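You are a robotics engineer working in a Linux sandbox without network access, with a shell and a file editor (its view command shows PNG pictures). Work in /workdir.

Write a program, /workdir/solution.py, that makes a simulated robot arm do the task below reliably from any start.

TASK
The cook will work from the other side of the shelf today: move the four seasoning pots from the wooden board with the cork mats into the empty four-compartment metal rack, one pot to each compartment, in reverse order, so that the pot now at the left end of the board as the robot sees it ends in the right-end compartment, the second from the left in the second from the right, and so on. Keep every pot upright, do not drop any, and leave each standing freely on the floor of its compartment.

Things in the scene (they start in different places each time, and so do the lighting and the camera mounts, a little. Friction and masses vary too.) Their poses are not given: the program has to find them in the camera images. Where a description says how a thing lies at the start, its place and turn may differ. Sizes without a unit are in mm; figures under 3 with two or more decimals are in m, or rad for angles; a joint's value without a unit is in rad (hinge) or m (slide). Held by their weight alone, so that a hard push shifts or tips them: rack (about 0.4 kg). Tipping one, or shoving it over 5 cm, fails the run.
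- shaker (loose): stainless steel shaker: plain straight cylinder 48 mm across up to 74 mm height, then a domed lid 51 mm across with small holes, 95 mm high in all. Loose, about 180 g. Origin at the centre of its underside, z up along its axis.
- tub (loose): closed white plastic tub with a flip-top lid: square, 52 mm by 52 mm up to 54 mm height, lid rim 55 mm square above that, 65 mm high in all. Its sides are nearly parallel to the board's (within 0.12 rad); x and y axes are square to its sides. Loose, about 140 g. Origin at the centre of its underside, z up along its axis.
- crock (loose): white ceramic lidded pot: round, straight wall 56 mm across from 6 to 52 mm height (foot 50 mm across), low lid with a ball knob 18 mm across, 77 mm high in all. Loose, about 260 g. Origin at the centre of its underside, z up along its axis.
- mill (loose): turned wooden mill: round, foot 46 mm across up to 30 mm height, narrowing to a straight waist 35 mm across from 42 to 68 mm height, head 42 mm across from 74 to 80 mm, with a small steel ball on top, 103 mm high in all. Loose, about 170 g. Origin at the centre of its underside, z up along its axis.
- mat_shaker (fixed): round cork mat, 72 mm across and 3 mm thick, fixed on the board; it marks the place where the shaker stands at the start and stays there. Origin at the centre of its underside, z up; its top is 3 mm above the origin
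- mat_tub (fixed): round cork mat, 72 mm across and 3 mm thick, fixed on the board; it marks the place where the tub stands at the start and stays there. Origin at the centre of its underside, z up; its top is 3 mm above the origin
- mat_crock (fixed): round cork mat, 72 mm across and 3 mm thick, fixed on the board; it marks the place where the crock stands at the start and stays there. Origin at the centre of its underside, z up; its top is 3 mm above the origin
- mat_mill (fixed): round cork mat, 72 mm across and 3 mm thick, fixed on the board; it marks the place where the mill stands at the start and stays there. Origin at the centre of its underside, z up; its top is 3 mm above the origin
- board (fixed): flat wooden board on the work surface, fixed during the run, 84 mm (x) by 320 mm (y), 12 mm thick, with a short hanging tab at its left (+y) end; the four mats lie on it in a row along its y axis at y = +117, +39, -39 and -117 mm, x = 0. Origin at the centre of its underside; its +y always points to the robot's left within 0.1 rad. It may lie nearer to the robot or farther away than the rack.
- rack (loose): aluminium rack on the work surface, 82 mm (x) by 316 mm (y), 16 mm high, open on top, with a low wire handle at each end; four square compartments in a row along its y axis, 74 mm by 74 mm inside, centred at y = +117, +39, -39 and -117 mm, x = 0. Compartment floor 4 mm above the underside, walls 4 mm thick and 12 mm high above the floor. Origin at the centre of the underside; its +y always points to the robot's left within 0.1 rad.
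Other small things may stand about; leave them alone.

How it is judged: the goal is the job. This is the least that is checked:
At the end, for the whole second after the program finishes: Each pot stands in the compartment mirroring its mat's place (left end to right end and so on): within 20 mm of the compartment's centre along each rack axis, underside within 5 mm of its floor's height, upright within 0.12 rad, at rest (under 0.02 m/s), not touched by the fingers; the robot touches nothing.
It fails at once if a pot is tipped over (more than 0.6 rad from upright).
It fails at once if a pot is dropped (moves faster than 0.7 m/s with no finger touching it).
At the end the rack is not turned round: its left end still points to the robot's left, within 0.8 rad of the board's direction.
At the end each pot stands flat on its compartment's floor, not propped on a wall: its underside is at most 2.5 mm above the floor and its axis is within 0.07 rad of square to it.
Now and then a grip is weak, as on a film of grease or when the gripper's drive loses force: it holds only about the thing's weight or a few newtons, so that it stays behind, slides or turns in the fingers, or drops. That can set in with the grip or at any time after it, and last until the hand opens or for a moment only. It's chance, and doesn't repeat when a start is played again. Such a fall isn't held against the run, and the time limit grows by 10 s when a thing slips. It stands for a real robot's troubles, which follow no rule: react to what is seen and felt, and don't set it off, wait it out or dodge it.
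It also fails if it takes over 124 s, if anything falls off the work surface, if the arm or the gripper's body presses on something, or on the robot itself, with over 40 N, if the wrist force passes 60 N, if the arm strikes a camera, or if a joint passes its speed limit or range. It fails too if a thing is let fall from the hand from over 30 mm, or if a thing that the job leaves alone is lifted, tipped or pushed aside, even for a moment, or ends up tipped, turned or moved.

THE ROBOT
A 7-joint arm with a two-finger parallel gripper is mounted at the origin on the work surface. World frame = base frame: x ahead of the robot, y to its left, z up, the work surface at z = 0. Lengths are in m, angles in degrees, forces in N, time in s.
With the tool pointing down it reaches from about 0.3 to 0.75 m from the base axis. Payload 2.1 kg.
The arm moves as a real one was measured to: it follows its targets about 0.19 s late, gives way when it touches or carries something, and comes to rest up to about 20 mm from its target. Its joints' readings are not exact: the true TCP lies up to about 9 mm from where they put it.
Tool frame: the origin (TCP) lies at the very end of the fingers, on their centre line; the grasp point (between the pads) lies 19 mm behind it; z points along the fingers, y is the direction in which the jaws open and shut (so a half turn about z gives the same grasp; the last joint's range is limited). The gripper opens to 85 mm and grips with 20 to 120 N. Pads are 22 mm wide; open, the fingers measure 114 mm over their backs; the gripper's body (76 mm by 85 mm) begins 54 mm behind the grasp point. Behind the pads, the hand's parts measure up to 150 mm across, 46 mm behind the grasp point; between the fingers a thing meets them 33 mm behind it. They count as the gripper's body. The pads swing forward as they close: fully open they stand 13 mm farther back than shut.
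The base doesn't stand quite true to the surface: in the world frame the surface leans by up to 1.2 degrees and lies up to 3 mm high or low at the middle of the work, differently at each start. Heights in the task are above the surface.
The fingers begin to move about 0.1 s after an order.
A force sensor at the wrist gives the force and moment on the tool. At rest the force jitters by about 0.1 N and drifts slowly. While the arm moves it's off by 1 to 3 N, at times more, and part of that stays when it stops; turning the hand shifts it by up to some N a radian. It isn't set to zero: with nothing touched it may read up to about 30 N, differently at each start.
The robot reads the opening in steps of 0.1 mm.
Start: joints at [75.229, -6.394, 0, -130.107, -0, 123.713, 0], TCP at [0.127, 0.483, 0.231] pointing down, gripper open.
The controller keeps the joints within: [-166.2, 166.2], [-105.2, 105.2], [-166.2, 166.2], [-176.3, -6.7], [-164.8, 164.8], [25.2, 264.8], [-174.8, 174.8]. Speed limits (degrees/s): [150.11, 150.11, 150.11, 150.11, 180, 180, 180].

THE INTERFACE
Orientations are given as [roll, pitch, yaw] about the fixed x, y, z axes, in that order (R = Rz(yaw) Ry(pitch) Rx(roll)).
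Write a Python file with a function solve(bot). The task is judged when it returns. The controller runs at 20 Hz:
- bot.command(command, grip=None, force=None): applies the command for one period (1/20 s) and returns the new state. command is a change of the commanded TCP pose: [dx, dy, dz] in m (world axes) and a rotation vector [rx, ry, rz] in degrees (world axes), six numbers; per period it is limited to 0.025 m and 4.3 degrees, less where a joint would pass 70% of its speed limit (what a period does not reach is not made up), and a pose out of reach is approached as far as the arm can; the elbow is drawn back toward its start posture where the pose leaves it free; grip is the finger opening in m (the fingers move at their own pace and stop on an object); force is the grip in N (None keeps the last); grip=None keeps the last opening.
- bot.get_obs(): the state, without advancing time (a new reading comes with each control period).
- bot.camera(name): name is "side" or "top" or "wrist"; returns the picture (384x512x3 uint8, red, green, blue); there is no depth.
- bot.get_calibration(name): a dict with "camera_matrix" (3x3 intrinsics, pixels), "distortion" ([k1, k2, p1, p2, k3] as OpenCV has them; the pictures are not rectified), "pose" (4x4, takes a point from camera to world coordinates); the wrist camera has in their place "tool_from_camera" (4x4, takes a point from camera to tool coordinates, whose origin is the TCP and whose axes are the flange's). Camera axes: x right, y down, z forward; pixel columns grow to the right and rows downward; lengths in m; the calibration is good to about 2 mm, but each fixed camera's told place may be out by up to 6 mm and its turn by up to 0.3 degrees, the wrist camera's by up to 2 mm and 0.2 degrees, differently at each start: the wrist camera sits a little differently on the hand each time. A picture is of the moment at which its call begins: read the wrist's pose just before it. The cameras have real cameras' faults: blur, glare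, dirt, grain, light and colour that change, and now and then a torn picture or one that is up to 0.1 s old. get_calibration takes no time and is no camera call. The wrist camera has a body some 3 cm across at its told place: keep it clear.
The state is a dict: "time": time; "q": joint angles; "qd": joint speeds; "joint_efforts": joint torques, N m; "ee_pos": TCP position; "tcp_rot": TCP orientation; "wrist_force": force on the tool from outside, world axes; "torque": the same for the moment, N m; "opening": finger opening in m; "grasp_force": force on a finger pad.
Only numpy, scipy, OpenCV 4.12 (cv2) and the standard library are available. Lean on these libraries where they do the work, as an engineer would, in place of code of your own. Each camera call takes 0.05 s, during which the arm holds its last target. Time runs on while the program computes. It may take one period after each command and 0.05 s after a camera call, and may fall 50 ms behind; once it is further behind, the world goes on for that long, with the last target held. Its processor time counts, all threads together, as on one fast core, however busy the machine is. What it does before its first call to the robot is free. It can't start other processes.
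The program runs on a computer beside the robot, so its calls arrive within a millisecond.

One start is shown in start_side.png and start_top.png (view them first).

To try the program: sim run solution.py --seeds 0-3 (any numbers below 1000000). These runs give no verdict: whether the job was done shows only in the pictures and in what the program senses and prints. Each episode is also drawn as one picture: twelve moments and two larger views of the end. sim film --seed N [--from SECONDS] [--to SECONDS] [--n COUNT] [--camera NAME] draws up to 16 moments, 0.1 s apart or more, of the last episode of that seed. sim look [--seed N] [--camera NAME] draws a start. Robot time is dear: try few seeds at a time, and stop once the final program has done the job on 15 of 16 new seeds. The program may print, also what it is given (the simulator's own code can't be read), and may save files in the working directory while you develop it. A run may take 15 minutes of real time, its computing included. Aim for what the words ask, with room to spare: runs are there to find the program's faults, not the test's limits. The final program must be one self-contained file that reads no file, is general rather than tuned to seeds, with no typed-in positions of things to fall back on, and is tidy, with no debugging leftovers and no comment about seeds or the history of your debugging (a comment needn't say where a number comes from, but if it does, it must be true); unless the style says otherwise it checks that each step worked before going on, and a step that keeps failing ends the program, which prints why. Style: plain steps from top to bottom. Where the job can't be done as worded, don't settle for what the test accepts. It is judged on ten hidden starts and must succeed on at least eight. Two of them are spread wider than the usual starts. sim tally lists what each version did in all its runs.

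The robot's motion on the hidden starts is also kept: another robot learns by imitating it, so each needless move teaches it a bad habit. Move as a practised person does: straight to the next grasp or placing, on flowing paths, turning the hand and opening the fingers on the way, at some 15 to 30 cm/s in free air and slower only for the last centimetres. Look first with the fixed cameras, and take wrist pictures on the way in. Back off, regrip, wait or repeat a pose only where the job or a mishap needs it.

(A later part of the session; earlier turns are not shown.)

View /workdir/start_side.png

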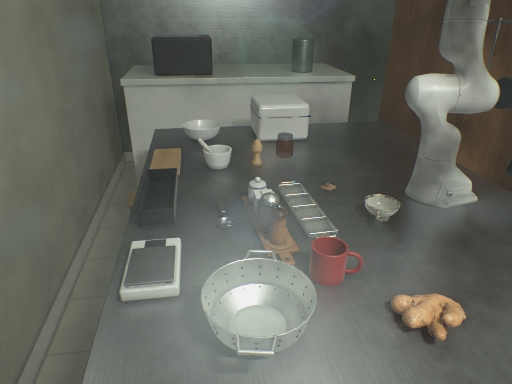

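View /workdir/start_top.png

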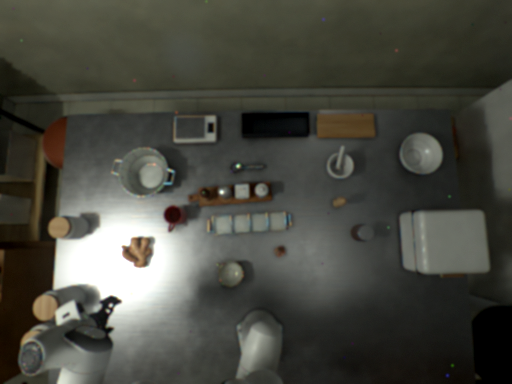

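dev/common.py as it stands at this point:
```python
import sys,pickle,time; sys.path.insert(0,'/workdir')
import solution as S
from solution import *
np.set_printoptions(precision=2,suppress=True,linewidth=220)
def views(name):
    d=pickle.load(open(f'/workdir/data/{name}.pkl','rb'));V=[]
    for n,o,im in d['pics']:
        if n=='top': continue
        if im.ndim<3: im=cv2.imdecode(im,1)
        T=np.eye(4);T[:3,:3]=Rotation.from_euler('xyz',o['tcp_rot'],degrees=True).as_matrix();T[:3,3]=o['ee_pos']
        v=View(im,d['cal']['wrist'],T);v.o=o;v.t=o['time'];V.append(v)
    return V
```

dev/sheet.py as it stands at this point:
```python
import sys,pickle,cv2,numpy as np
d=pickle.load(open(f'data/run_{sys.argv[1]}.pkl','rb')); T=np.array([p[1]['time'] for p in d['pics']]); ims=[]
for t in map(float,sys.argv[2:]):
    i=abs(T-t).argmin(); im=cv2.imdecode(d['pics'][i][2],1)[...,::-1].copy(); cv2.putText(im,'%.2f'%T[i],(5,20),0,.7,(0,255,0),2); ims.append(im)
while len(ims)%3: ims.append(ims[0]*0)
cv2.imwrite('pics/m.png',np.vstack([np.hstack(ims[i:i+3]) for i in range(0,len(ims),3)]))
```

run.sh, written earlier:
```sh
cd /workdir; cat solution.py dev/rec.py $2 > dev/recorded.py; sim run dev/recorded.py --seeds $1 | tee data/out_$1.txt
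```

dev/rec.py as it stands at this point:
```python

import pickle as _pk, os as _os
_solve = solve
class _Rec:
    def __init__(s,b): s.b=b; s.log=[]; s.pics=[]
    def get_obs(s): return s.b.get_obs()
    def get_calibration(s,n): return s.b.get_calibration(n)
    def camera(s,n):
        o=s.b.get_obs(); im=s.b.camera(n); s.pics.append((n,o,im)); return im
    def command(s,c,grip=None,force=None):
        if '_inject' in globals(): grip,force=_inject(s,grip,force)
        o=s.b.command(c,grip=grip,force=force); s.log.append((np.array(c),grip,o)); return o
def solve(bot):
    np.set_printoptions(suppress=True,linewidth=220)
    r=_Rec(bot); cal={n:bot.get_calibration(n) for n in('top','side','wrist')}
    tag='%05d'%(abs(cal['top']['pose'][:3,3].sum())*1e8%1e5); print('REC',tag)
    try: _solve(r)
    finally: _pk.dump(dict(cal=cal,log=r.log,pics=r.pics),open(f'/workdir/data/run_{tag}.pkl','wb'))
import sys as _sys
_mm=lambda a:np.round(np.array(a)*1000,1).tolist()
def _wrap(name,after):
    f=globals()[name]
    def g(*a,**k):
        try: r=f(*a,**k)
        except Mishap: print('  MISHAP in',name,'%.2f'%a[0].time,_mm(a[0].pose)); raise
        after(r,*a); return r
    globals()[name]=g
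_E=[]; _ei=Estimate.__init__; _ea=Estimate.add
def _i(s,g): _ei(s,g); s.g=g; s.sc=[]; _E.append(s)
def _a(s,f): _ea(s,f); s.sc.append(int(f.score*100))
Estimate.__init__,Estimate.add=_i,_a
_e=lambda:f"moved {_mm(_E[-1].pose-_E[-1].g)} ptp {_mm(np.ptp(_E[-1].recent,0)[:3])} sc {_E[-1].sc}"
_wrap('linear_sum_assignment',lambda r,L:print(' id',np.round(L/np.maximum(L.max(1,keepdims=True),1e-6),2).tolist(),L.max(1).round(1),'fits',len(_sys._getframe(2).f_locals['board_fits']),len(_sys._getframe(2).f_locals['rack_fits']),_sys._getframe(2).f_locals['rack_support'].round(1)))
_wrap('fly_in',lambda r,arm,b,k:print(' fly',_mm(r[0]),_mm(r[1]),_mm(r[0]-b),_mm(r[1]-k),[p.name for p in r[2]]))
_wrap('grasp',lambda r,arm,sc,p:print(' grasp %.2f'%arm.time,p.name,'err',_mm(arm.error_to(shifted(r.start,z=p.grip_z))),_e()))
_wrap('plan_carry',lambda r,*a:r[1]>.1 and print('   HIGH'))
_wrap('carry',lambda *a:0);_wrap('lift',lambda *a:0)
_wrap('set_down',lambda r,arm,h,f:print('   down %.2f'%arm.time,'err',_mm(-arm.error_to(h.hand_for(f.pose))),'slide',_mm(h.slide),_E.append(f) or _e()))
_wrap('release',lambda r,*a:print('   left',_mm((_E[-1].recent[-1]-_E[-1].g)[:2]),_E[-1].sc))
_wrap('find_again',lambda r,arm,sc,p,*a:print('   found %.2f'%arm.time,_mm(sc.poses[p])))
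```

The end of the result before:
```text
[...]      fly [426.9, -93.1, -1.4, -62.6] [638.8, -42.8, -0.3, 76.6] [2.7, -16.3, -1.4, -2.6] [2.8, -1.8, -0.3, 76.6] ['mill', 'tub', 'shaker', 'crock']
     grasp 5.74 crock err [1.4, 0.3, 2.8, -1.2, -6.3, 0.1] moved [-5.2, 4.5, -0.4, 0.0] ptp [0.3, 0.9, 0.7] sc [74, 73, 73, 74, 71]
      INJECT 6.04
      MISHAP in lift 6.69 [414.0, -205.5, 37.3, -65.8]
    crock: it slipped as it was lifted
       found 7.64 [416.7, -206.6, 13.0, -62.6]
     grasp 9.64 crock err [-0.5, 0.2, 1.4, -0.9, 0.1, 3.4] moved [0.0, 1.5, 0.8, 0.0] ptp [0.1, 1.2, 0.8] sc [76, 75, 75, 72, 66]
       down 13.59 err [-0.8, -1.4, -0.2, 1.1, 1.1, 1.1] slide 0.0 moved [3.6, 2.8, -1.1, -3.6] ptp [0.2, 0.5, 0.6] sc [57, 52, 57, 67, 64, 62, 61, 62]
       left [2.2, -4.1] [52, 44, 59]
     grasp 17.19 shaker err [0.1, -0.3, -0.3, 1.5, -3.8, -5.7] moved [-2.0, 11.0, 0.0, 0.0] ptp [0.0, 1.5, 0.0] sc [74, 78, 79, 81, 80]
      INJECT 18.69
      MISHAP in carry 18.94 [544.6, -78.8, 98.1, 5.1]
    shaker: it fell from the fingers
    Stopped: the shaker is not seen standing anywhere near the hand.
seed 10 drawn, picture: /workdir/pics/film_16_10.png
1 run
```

```bash
cd /workdir; sim film --seed 10 --from 18.6 --to 19.7 --n 12 --camera wrist; cp $(ls -t pics/part* | head -1) pics/m.png
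```

View /workdir/pics/m.png

```text
picture: /workdir/pics/part_1_10.png
```

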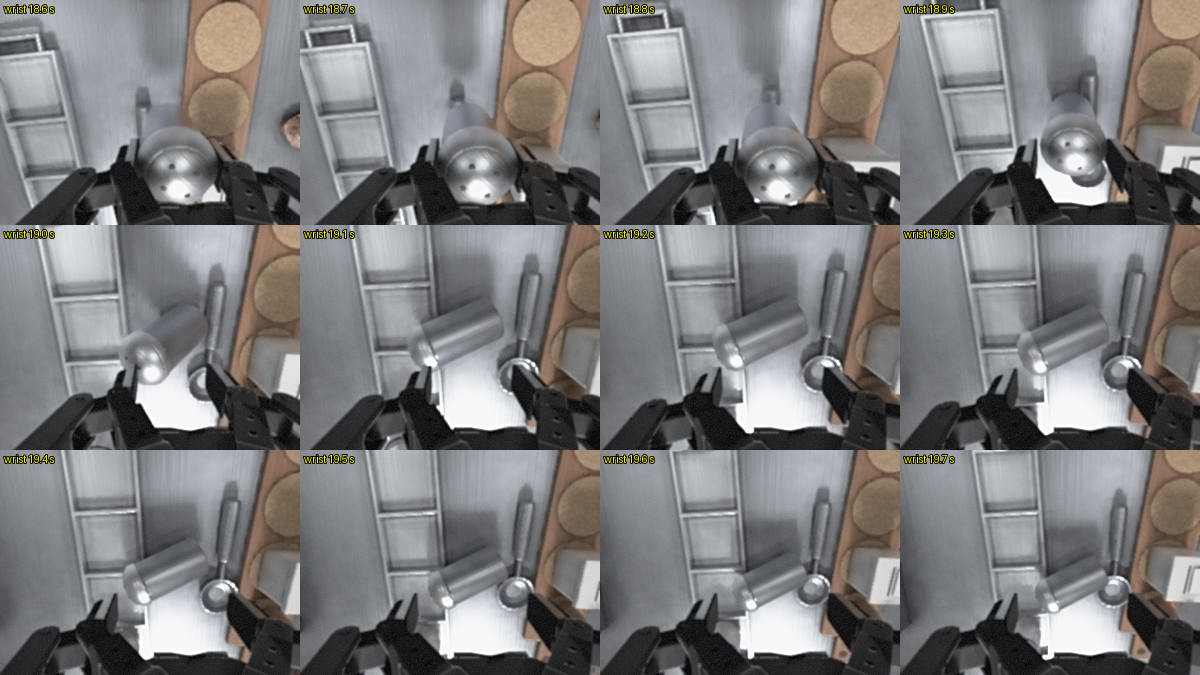

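```bash
cd /workdir; cat > dev/weak.py <<'E'
import sys,pickle,re,numpy as np
for f in sys.argv[1:]:
  for seed,tag in re.findall(r'seed (\d+): .*?REC (\d+)',open(f).read(),re.S):
    L=pickle.load(open(f'data/run_{tag}.pkl','rb'))['log'];t0=None;r=[]
    for c,g,o in L:
        t0=None if g else (t0 or o['time'])
        if t0 and o['time']-t0>.45 and o['grasp_force']<42: r.append((round(o['time'],2),round(o['grasp_force'],1)))
    print(seed,tag,'low pad force:',r[:4],r[-1:],len(r))
E
sh dev/run.sh 36-41 | grep -v 'drawn' | cut -c1-200; python3 dev/weak.py data/out_36-41.txt
```

```text
seed 36: ran (30.16 s, 0.21 s of it while the program computed)
  peaks (forces smoothed over 0.04 s; joint_speed as a share of its limit): {'wrist_N': 7.75, 'joint_speed': 0.34}
  printed:
    REC 64021
     id [[0.4, 1.0, 0.33, 0.32], [1.0, 0.31, 0.51, 0.44], [0.8, 0.31, 1.0, 0.3], [0.72, 0.39, 0.68, 1.0]] [3.6 5.  4.3 1.1] fits 7 8 [2.1 1.7 1.7]
     fly [536.3, 80.7, -2.9, -8.8] [669.6, 88.7, 0.8, 84.1] [5.6, -7.3, -2.9, 21.2] [11.6, 1.9, 0.8, 24.1] ['tub', 'shaker', 'crock', 'mill']
     grasp 5.14 mill err [0.1, 0.3, 2.4, -2.3, -4.3, 0.0] moved [-7.5, 10.7, -0.0, 0.0] ptp [0.5, 0.9, 0.4] sc [56, 40, 48, 52]
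       down 8.74 err [-1.8, 0.2, -3.6, -0.8, 3.1, -2.8] slide 0.0 moved [1.7, 2.2, -1.9, 2.1] ptp [0.4, 1.2, 1.6] sc [43, 50, 59, 69, 69, 69, 62]
       left [-0.1, -1.6] [44, 45, 48]
     grasp 11.94 crock err [0.3, 0.2, -0.4, 4.0, -1.2, -8.3] moved [-2.2, 10.1, 1.7, 0.0] ptp [0.5, 1.5, 0.6] sc [57, 65, 65, 70, 69, 65]
       down 14.64 err [-1.2, 2.6, -1.8, 3.0, 4.2, 1.7] slide 0.0 moved [-1.8, -0.0, 0.3, 1.1] ptp [0.1, 0.5, 0.6] sc [71, 48, 53, 59, 67, 65, 62]
       left [0.8, 0.5] [48, 53, 57]
     grasp 17.74 shaker err [-1.5, 1.3, -0.9, 0.7, -1.6, -1.5] moved [-4.4, 9.8, 0.0, 0.0] ptp [0.5, 2.5, 0.0] sc [40, 80, 78, 77]
       down 20.59 err [-2.2, 0.6, -4.3, -6.2, 3.4, 4.9] slide 0.0 moved [-1.9, -0.8, 1.1, 0.7] ptp [0.2, 0.5, 0.6] sc [79, 77, 76, 76, 61, 67, 67, 58, 66]
       left [-2.0, -2.0] [79, 80, 80]
     grasp 23.79 tub err [0.6, -0.4, -0.0, -3.6, -3.3, 3.2] moved [0.7, 9.7, -0.9, -105.3] ptp [0.8, 2.2, 0.7] sc [63, 63, 67, 65, 61]
       down 27.59 err [-2.5, -0.1, -3.0, -2.8, 4.9, -3.4] slide 0.0 moved [-1.8, 0.8, -1.3, 6.2] ptp [0.2, 0.2, 1.2] sc [80, 79, 80, 81, 64, 59, 62, 52, 52, 54]
       left [-0.8, -1.4] [53, 54]
    All four pots stand in the rack in reverse order.
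seed 37: ran (35.38 s, 0.18 s of it while the program computed)
  peaks (forces smoothed over 0.04 s; joint_speed as a share of its limit): {'wrist_N': 12.33, 'joint_speed': 0.28}
  printed:
    REC 23335
     id [[1.0, 0.19, 0.38, 0.44], [0.48, 0.37, 0.44, 1.0], [0.75, 0.33, 1.0, 0.33], [0.28, 1.0, 0.26, 0.18]] [2.8 3.  3.7 0.8] fits 8 8 [2.  1.7 1.1]
     fly [578.3, -79.7, 1.9, 48.4] [449.3, -22.2, -2.8, -87.6] [-1.5, -17.6, 1.9, -11.6] [-8.6, -6.5, -2.8, -27.6] ['shaker', 'mill', 'crock', 'tub']
     grasp 5.78 tub err [-0.3, -0.7, 2.7, 1.1, -5.2, 0.6] moved [-7.1, 12.0, -2.4, -35.4] ptp [0.7, 3.0, 2.0] sc [74, 69, 70, 63, 48, 57]
       down 9.68 err [0.2, 1.0, -1.2, 3.4, -2.5, -5.7] slide 1.0 moved [0.7, 6.6, -3.4, 13.7] ptp [0.1, 0.5, 0.4] sc [31, 43, 54, 57, 60, 60, 64, 61]
       left [2.0, 0.6] [44, 55, 48]
     grasp 13.07 crock err [-0.8, 0.8, 0.4, 1.6, -2.2, 2.7] moved [1.6, 7.3, -0.5, 0.0] ptp [0.3, 0.6, 0.5] sc [72, 76, 74, 72, 70]
       down 16.12 err [-4.7, 0.6, 3.2, 2.3, 5.3, -2.5] slide 0.0 moved [-1.5, -0.2, 1.5, -0.8] ptp [0.2, 0.1, 0.2] sc [30, 48, 63, 65, 64, 61]
       left [-1.4, -0.9] [60, 54, 54]
     grasp 19.18 mill err [-0.3, 0.7, 0.2, 2.9, -2.8, -0.4] moved [-0.3, 9.6, -0.7, 0.0] ptp [0.8, 0.8, 0.8] sc [61, 57, 47, 50, 51]
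       down 21.62 err [-4.3, 1.8, 4.5, 3.2, 5.4, -0.7] slide 0.0 moved [-1.3, -0.9, 1.7, -7.6] ptp [0.1, 0.3, 1.4] sc [43, 54, 66, 68, 69]
       left [1.9, 9.0] [67, 61, 65]
     grasp 24.52 shaker err [0.1, 0.3, 0.7, -2.1, -2.7, 1.0] moved [6.3, 11.0, 0.0, 0.0] ptp [1.0, 1.5, 0.1] sc [36, 78, 76]
    shaker: it stopped above the compartment's floor, shifting it
    shaker: it stopped above the compartment's floor, shifting it
    shaker: it stopped above the compartment's floor, shifting it
    shaker: it stopped above the compartment's floor, shifting it
    Stopped: the shaker does not go down to its compartment's floor.
seed 38: ran (33.35 s, 0.25 s of it while the program computed)
  peaks (forces smoothed over 0.04 s; joint_speed as a share of its limit): {'wrist_N': 10.68, 'joint_speed': 0.37}
  printed:
    REC 23620
     id [[0.34, 1.0, 0.37, 0.35], [0.51, 0.37, 0.42, 1.0], [1.0, 0.21, 0.3, 0.33], [0.73, 0.26, 1.0, 0.45]] [3.9 3.1 4.1 2.1] fits 9 6 [1.4 1.2 1.2]
     fly [426.9, -80.4, -0.3, 22.1] [702.0, -102.9, 5.1, 12.4] [-3.9, -18.4, -0.3, -7.9] [3.0, -1.9, 5.1, 12.4] ['tub', 'mill', 'shaker', 'crock']
     grasp 5.71 crock err [0.7, 0.5, 2.3, 1.5, -4.9, -1.5] moved [-4.8, 4.6, 0.9, 0.0] ptp [0.4, 0.9, 0.6] sc [70, 72, 72, 76, 70]
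       down 9.46 err [-1.8, 0.6, 0.8, 0.3, 3.0, 2.2] slide 0.0 moved [3.1, 0.9, -4.0, -3.7] ptp [0.1, 1.7, 0.6] sc [71, 77, 59, 55, 57, 63, 62, 62, 62]
       left [-0.7, -1.4] [59, 54, 52]
     grasp 13.11 shaker err [-1.4, 0.4, -0.7, 2.2, -3.1, 0.9] moved [-6.0, 6.5, 0.0, 0.0] ptp [0.5, 2.0, 0.0] sc [71, 75, 83, 83]
       down 16.31 err [-3.6, 2.1, 0.4, 4.6, 5.8, 10.3] slide 0.0 moved [-1.7, -0.7, 1.8, -1.0] ptp [0.1, 0.5, 0.5] sc [74, 74, 77, 69, 59, 69, 69, 68]
       left [-4.0, 2.0] [81, 79, 81]
     grasp 19.76 mill err [-1.5, 1.7, 0.2, 0.2, -3.4, 1.3] moved [-1.3, 11.8, -0.0, 0.0] ptp [0.7, 1.4, 1.0] sc [59, 39, 35, 44]
       down 23.16 err [-2.7, -0.5, 0.9, -5.4, 3.9, 8.8] slide 0.0 moved [-1.8, -0.1, 2.2, -0.5] ptp [0.1, 1.0, 0.6] sc [70, 75, 78, 66, 65, 68, 63, 64]
       left [-3.2, 0.5] [44, 42, 34]
     grasp 26.91 tub err [0.9, -0.9, 0.9, -2.5, -4.3, 7.1] moved [-0.4, 8.3, -3.1, 80.7] ptp [0.8, 1.6, 0.3] sc [51, 57, 56, 57, 54]
       down 30.76 err [-3.2, 0.6, -0.4, 3.0, 6.0, 2.1] slide 0.0 moved [-1.6, 0.3, 0.8, 6.5] ptp [0.1, 1.0, 0.7] sc [76, 75, 77, 58, 57, 51, 57, 50]
       left [-1.9, 0.2] [53, 58]
    All four pots stand in the rack in reverse order.
seed 39: ran (17.18 s, 0.13 s of it while the program computed)
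  peaks (forces smoothed over 0.04 s; joint_speed as a share of its limit): {'wrist_N': 14.83, 'joint_speed': 0.31}
  printed:
    REC 46708
     id [[0.51, 0.3, 0.26, 1.0], [0.37, 0.28, 1.0, 0.63], [1.0, 0.28, 0.52, 0.52], [0.32, 1.0, 0.23, 0.22]] [1.1 2.3 3.9 1.5] fits 5 8 [1.9 1.4 1.3]
     fly [660.1, -67.9, 8.5, -34.0] [419.1, -82.3, -0.6, -45.3] [1.6, -14.0, 8.5, -4.0] [4.0, -3.1, -0.6, 14.7] ['mill', 'crock', 'shaker', 'tub']
     grasp 5.78 tub err [-0.4, -1.4, 2.3, -0.7, -3.0, -11.3] moved [-3.4, -0.9, -2.4, 27.8] ptp [0.1, 1.6, 2.0] sc [68, 65, 52, 51, 37, 46]
    tub: it stopped above the compartment's floor, shifting it
    tub: it stopped above the compartment's floor, shifting it
    tub: it stopped above the compartment's floor, shifting it
    tub: it stopped above the compartment's floor, shifting it
    Stopped: the tub does not go down to its compartment's floor.
seed 40: ran (30.57 s, 0.22 s of it while the program computed)
  peaks (forces smoothed over 0.04 s; joint_speed as a share of its limit): {'wrist_N': 8.19, 'joint_speed': 0.3}
  printed:
    REC 14353
     id [[0.62, 0.25, 0.31, 1.0], [1.0, 0.22, 0.38, 0.45], [0.33, 1.0, 0.28, 0.28], [0.76, 0.28, 1.0, 0.43]] [1.  3.6 4.1 2.3] fits 6 7 [1.8 1.2 1.2]
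     fly [625.2, -61.9, -1.5, -75.1] [496.0, -110.7, 0.6, -25.8] [8.5, -9.9, -1.5, 14.9] [4.7, 0.2, 0.6, 34.2] ['mill', 'shaker', 'tub', 'crock']
     grasp 5.58 crock err [-0.4, -0.6, 1.8, 1.0, -3.1, -9.8] moved [-2.9, 2.0, 1.5, 0.0] ptp [0.4, 0.7, 0.9] sc [76, 75, 74, 68, 69]
       down 8.83 err [-5.2, 0.7, -0.8, -0.4, 5.1, -10.3] slide 0.0 moved [0.2, 5.0, -0.6, 6.0] ptp [0.5, 0.2, 0.1] sc [40, 44, 56, 67, 67, 67, 62]
       left [-1.9, -2.7] [56, 44, 59]
     grasp 12.03 tub err [-0.6, 0.1, 0.2, 1.8, -2.5, -7.7] moved [-2.0, 6.7, -1.8, -29.1] ptp [0.4, 1.8, 1.5] sc [75, 70, 72, 69, 54, 67]
       down 14.78 err [-1.4, 0.7, -2.6, 1.9, 1.4, -16.6] slide 0.0 moved [-2.0, -0.3, 0.6, 2.1] ptp [0.4, 0.4, 0.3] sc [69, 71, 66, 66, 56, 62, 65, 63, 66, 63]
       left [1.3, -0.9] [48, 53, 55]
     grasp 17.73 shaker err [-0.6, -0.7, 0.5, -3.2, -1.5, -3.9] moved [2.0, 4.5, 0.0, 0.0] ptp [0.0, 1.5, 0.0] sc [82, 83, 83]
       down 20.88 err [-1.9, -0.8, -1.2, -4.7, 0.9, -11.2] slide 0.0 moved [-1.8, -0.3, 1.8, -1.4] ptp [0.0, 0.7, 0.3] sc [77, 73, 72, 65, 78, 76, 72, 75, 75]
       left [2.0, 6.0] [79, 79, 80]
     grasp 24.13 mill err [0.6, -0.2, 0.8, -1.4, -3.1, -1.8] moved [1.6, 2.1, -1.2, 0.0] ptp [0.5, 1.2, 1.1] sc [66, 71, 63]
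       down 28.13 err [-2.9, 0.7, -1.2, -0.0, 5.1, 9.6] slide 0.0 moved [-1.8, 0.4, 0.6, -12.0] ptp [0.2, 0.2, 0.2] sc [73, 75, 73, 70, 58, 52, 66, 75, 68, 69]
       left [-0.6, -0.6] [61, 63]
    All four pots stand in the rack in reverse order.
seed 41: ran (30.59 s, 0.24 s of it while the program computed)
  peaks (forces smoothed over 0.04 s; joint_speed as a share of its limit): {'wrist_N': 7.29, 'joint_speed': 0.35}
  printed:
    REC 39636
     id [[1.0, 0.38, 0.27, 0.4], [0.32, 1.0, 0.27, 0.3], [0.63, 0.47, 0.45, 1.0], [0.87, 0.37, 1.0, 0.33]] [3.3 5.1 3.3 1.5] fits 8 7 [1.6 1.2 1.4]
     fly [564.4, 65.1, -3.0, 74.2] [691.9, 15.2, 4.0, 35.5] [11.0, -12.4, -3.0, 14.2] [10.3, -2.2, 4.0, 65.5] ['shaker', 'tub', 'mill', 'crock']
     grasp 5.29 crock err [1.2, -0.3, 2.6, -2.9, -4.0, -2.4] moved [-6.7, 10.4, 3.4, 0.0] ptp [0.3, 0.9, 0.5] sc [70, 68, 67, 63, 58]
       down 8.54 err [-1.5, 0.3, -3.6, -0.5, 3.8, 1.4] slide 0.0 moved [1.1, 1.8, -2.4, -6.8] ptp [0.4, 1.1, 1.2] sc [47, 53, 58, 67, 68, 66, 64]
       left [0.1, -3.3] [40, 40, 47]
     grasp 11.64 mill err [-0.5, -0.0, -0.5, -0.3, -2.6, -4.0] moved [-1.9, 8.7, 0.3, 0.0] ptp [0.4, 1.3, 0.5] sc [59, 59, 59, 54]
       down 14.39 err [-1.9, 0.7, -6.3, -0.1, 1.8, 12.6] slide 0.0 moved [-1.0, -0.2, 2.7, -4.7] ptp [0.1, 0.6, 0.5] sc [74, 75, 74, 71, 63, 75, 75, 75, 68, 66]
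       left [-0.7, -2.1] [54, 74, 46]
     grasp 17.49 tub err [0.2, 0.7, 0.0, 0.6, -2.5, 4.8] moved [2.4, 8.9, -1.6, 100.2] ptp [0.4, 4.1, 2.3] sc [67, 65, 73, 51, 68]
       down 20.79 err [-0.3, 0.5, -5.7, -3.5, 0.9, 13.3] slide 0.0 moved [-1.7, -0.0, 0.5, 4.9] ptp [0.2, 0.1, 0.0] sc [75, 74, 71, 56, 64, 62, 62, 63, 63]
       left [-0.9, -0.2] [43, 49, 49]
     grasp 24.14 shaker err [0.1, -1.0, 0.3, -3.5, -2.0, 0.6] moved [6.0, 13.5, 0.0, 0.0] ptp [1.0, 2.5, 0.0] sc [69, 75, 79, 72]
       down 28.14 err [-2.0, 0.0, -3.5, -1.3, 3.2, 6.6] slide 0.0 moved [-1.5, -0.0, 2.5, 1.0] ptp [0.2, 0.2, 0.7] sc [75, 75, 75, 55, 64, 74, 72, 73, 62]
       left [0.0, -0.5] [80, 83]
    All four pots stand in the rack in reverse order.
6 run
36 64021 low pad force: [] [] 0
37 23335 low pad force: [] [] 0
38 23620 low pad force: [] [] 0
39 46708 low pad force: [] [] 0
40 14353 low pad force: [] [] 0
41 39636 low pad force: [] [] 0
```

```bash
cd /workdir; cat > dev/t_z.py <<'E'
from common import *
import re
np.set_printoptions(precision=1)
names=[p.name for p in POTS];R=[]
for f in('36-41','22','12','2-4'):
  for blk in open(f'data/out_{f}.txt').read().split('REC ')[1:]:
    tag=blk[:5];m=re.search(r'fly (\[.*?\]) (\[.*?\]) \[.*?\] \[.*?\] (\[.*?\])',blk);b,r=np.array(eval(m[1]))/1000,np.array(eval(m[2]))/1000;o=[names.index(n) for n in eval(m[3])]
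    V=views('run_'+tag);L=[l[2] for l in pickle.load(open(f'data/run_{tag}.pkl','rb'))['log']]
    G=[i for i in range(1,len(V)) if V[i].o['grasp_force']>10>V[i-1].o['grasp_force']]
    for i,s in zip(G,(3,2,1,0)):
        pot=POTS[o[s]];j=i
        while j<len(V)-1 and V[j+1].o['grasp_force']>5:j+=1
        zt=min(l['ee_pos'][2] for l in L if V[i].t+1.5<l['time']<V[j].t+1.0)
        fl=Floor(r,3-s)
        for v in V[i:j+1]: fl.watch(v)
        true=V[i].tool[2,3]-(zt-fl.pose[2])
        p=shifted(b,y=SLOTS[s]+.005,z=.015);mod=BOARD_EDGES-[0,SLOTS[s],.015,0,0,0];mod=mod[(mod[:,1]>-.1)&(mod[:,1]<.02)&(mod[:,3]!=0)]
        mod=np.vstack([edge([x,-.09 if s<3 else -.036,-.003],[x,.015,-.003],[np.sign(x),0],30) for x in(-.0417,.0417)])
        zb=[fit_model(v,mod,wood_edge,p,.012,.02,.02) for v in V[i-3:i+1]]
        zp=[fit_pot(v,pot,p,.014,.02) for v in V[i-3:i]]
        if pot.name=='shaker': zp=[fit_outline(v,pot,q.pose,0,.02) for v,q in zip(V[i-3:i],zp)]
        zb=np.array([q.pose[2]-true for q in zb])*1000;zp=np.array([q.pose[2]-true for q in zp])*1000
        print(tag,s,'%-6s'%pot.name,'true %5.1f floor %5.1f overview err %5.1f'%(true*1000,fl.pose[2]*1000,(p[2]-true)*1000),'board',zb,'pot',zp);R.append((o[s],(p[2]-true)*1000,np.median(zb[:3]),zb[3],np.median(zp)))
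R=np.array(R);print(R.mean(0),R.std(0))
for k in range(4): print(names[k],R[R[:,0]==k].mean(0),R[R[:,0]==k].std(0))
E
OMP_NUM_THREADS=1 python3 dev/t_z.py; python3 dev/sheet.py 46708 3 3.8 4.6 5.9 9.4 12
```

View /workdir/pics/m.png

```text
64021 3 mill   true  15.9 floor   3.0 overview err  -3.8 board [-3.  -3.5 -2.9 -2. ] pot [-0.8 -4.1 -3.3]
64021 2 crock  true  16.0 floor   3.2 overview err  -3.9 board [-3.4 -3.3 -3.2 -2.2] pot [-0.9 -1.5 -0.7]
64021 1 shaker true  16.3 floor   4.3 overview err  -4.2 board [-4.4 -4.  -3.9 -2.6] pot [ 0.1  0.4 -2.1]
64021 0 tub    true  14.6 floor   2.8 overview err  -2.5 board [-1.6 -2.3 -1.9 -0.8] pot [-5.6 -3.7 -3.6]
23335 3 tub    true  14.9 floor  -2.3 overview err   2.0 board [ 2.3 -6.7  2.4  1.8] pot [ -3.5 -10.6  -2.9]
23335 2 crock  true  13.9 floor  -0.5 overview err   3.0 board [3.  2.2 2.3 2.3] pot [2.  1.6 1.7]
23335 1 mill   true  11.7 floor   1.0 overview err   5.2 board [4.9 4.  3.  3. ] pot [2.3 0.7 0. ]
23335 0 shaker true  11.7 floor   3.1 overview err   5.2 board [3.4 2.8 2.  2.3] pot [ 5.8 -0.4  1. ]
23620 3 crock  true  16.0 floor   5.2 overview err  -1.3 board [-2.4 -1.4 -0.8 -1.6] pot [-0.1  0.   1.1]
23620 2 shaker true  14.3 floor   6.8 overview err   0.4 board [1.1 0.6 0.6 0.6] pot [5.8 3.4 2.5]
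23620 1 mill   true  13.8 floor   8.8 overview err   0.9 board [ 0.3  0.3  0.2 -0.2] pot [-2.8  1.3  0.9]
23620 0 tub    true  12.5 floor   9.8 overview err   2.2 board [-0.5 -0.7 -0.9 -0.5] pot [-4.9 -4.1 -3.2]
46708 3 tub    true  13.9 floor   0.8 overview err   9.6 board [-1.8  0.4 -1.2 -0.4] pot [-2.4 -5.7 -0.2]
14353 3 crock  true  16.1 floor   4.0 overview err  -2.6 board [-2.3 -2.7 -2.3 -2.5] pot [0.2 0.2 0.5]
14353 2 tub    true  14.6 floor   4.6 overview err  -1.1 board [-1.4 -1.7 -1.4 -0.7] pot [-4.6 -8.1 -4.4]
14353 1 shaker true  14.7 floor   6.3 overview err  -1.2 board [-2.4 -2.5 -2.2 -2. ] pot [ 2.4  0.6 -0.1]
14353 0 mill   true  13.6 floor   6.9 overview err  -0.1 board [-2.1 -1.8 -1.6 -1.5] pot [-5.7 -3.3 -1.4]
39636 3 crock  true  19.8 floor   5.5 overview err  -7.8 board [-5.  -4.2 -3.5 -3.9] pot [-1.3 -0.   1.4]
39636 2 mill   true  18.7 floor   8.3 overview err  -6.7 board [-1.3 -4.  -4.  -3.4] pot [-5.3 -5.5 -3.6]
39636 1 tub    true  16.6 floor   8.8 overview err  -4.6 board [ -2.4 -12.9  -1.7  -2.1] pot [-7.2 -4.2 -6. ]
39636 0 shaker true  15.5 floor  10.9 overview err  -3.5 board [-5.1 -4.1 -4.  -3.6] pot [-3.9 -2.  -2.3]
53881 3 shaker true  20.1 floor   1.9 overview err  -9.7 board [ -9.7 -10.2 -10.   -9.5] pot [-6.1 -5.2 -5.8]
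53881 2 tub    true  12.9 floor   2.5 overview err  -2.5 board [-3.  -2.9 -2.2 -1.9] pot [-6.4 -4.4 -4.4]
53881 1 crock  true  13.6 floor   3.8 overview err  -3.2 board [-4.5 -3.9 -4.3 -3.3] pot [-2.  -1.1 -0.1]
53881 0 mill   true  12.1 floor   4.1 overview err  -1.7 board [-2.9 -2.7 -3.2 -2.3] pot [-6.9 -4.6 -3.3]
41934 3 mill   true  19.0 floor   1.2 overview err  -1.5 board [-2.1 -2.3 -2.  -1.2] pot [-7.5 -1.7  0.4]
41934 2 crock  true  17.5 floor   0.5 overview err   0.0 board [-0.1 -0.6 -0.5 -0.1] pot [2.9 2.2 2. ]
41934 1 shaker true  18.4 floor   3.0 overview err  -0.9 board [-1.7 -2.2 -2.1 -1.7] pot [4.  2.4 2.3]
41934 0 tub    true  14.7 floor   1.0 overview err   2.8 board [-0.   0.1  0.5  0.9] pot [-1.8 -2.  -2. ]
84468 3 crock  true  10.2 floor   4.5 overview err   1.1 board [1.1 1.6 1.1 1.1] pot [-1.1 -0.2 -0.2]
84468 2 mill   true  11.8 floor   3.9 overview err  -0.5 board [ 0.5 -0.  -4.  -0.3] pot [-0.1  0.7 -4.7]
84468 1 shaker true  13.7 floor   3.4 overview err  -2.4 board [ 1.2 -1.3 -1.5 -1.4] pot [4.5 2.9 2.8]
84468 0 tub    true  14.0 floor   1.8 overview err  -2.7 board [-0.3 -0.8 -1.1 -0.8] pot [-4.9 -4.5 -4.1]
96274 3 crock  true  13.9 floor  -0.1 overview err  -4.0 board [-2.8 -2.6 -1.8 -2.4] pot [-1.9 -1.4 -0.5]
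96274 2 shaker true  13.9 floor  -0.5 overview err  -4.0 board [-2.3 -2.9 -3.1 -2.2] pot [2.8 2.1 1.4]
96274 1 mill   true  10.7 floor  -0.4 overview err  -0.8 board [1.1 0.3 0.5 1.2] pot [4.7 3.4 4.5]
96274 0 tub    true  15.4 floor   0.0 overview err  -5.5 board [-4.1 -3.4 -3.6 -3.4] pot [-7.5 -6.8 -6.4]
95682 3 crock  true  17.1 floor   4.0 overview err  -4.7 board [-2.1 -2.  -1.3 -1.5] pot [-0.9 -0.8  0.2]
95682 2 tub    true  16.1 floor   3.8 overview err  -3.7 board [-0.2  0.1 -0.  -0.8] pot [-5.9 -5.  -5. ]
95682 1 shaker true  17.0 floor   5.2 overview err  -4.6 board [ 0.6 -0.7 -1.9 -1.8] pot [2.3 1.4 1.8]
95682 0 mill   true  14.1 floor   3.2 overview err  -1.7 board [0.5 1.  0.8 0.7] pot [-4.5 -2.  -1. ]
[ 1.5 -1.6 -1.5 -1.2 -1.4] [1.1 3.6 2.4 2.1 2.8]
shaker [ 0.  -2.5 -2.4 -2.2  0.6] [0.  3.7 3.2 2.9 2.6]
tub [ 1.  -0.5 -1.1 -0.8 -4.3] [0.  4.2 1.6 1.3 1.4]
crock [ 2.  -2.4 -1.7 -1.4 -0. ] [0.  3.  2.  1.9 1.1]
mill [ 3.  -1.1 -0.8 -0.6 -1.4] [0.  2.9 2.3 1.8 2.8]
```

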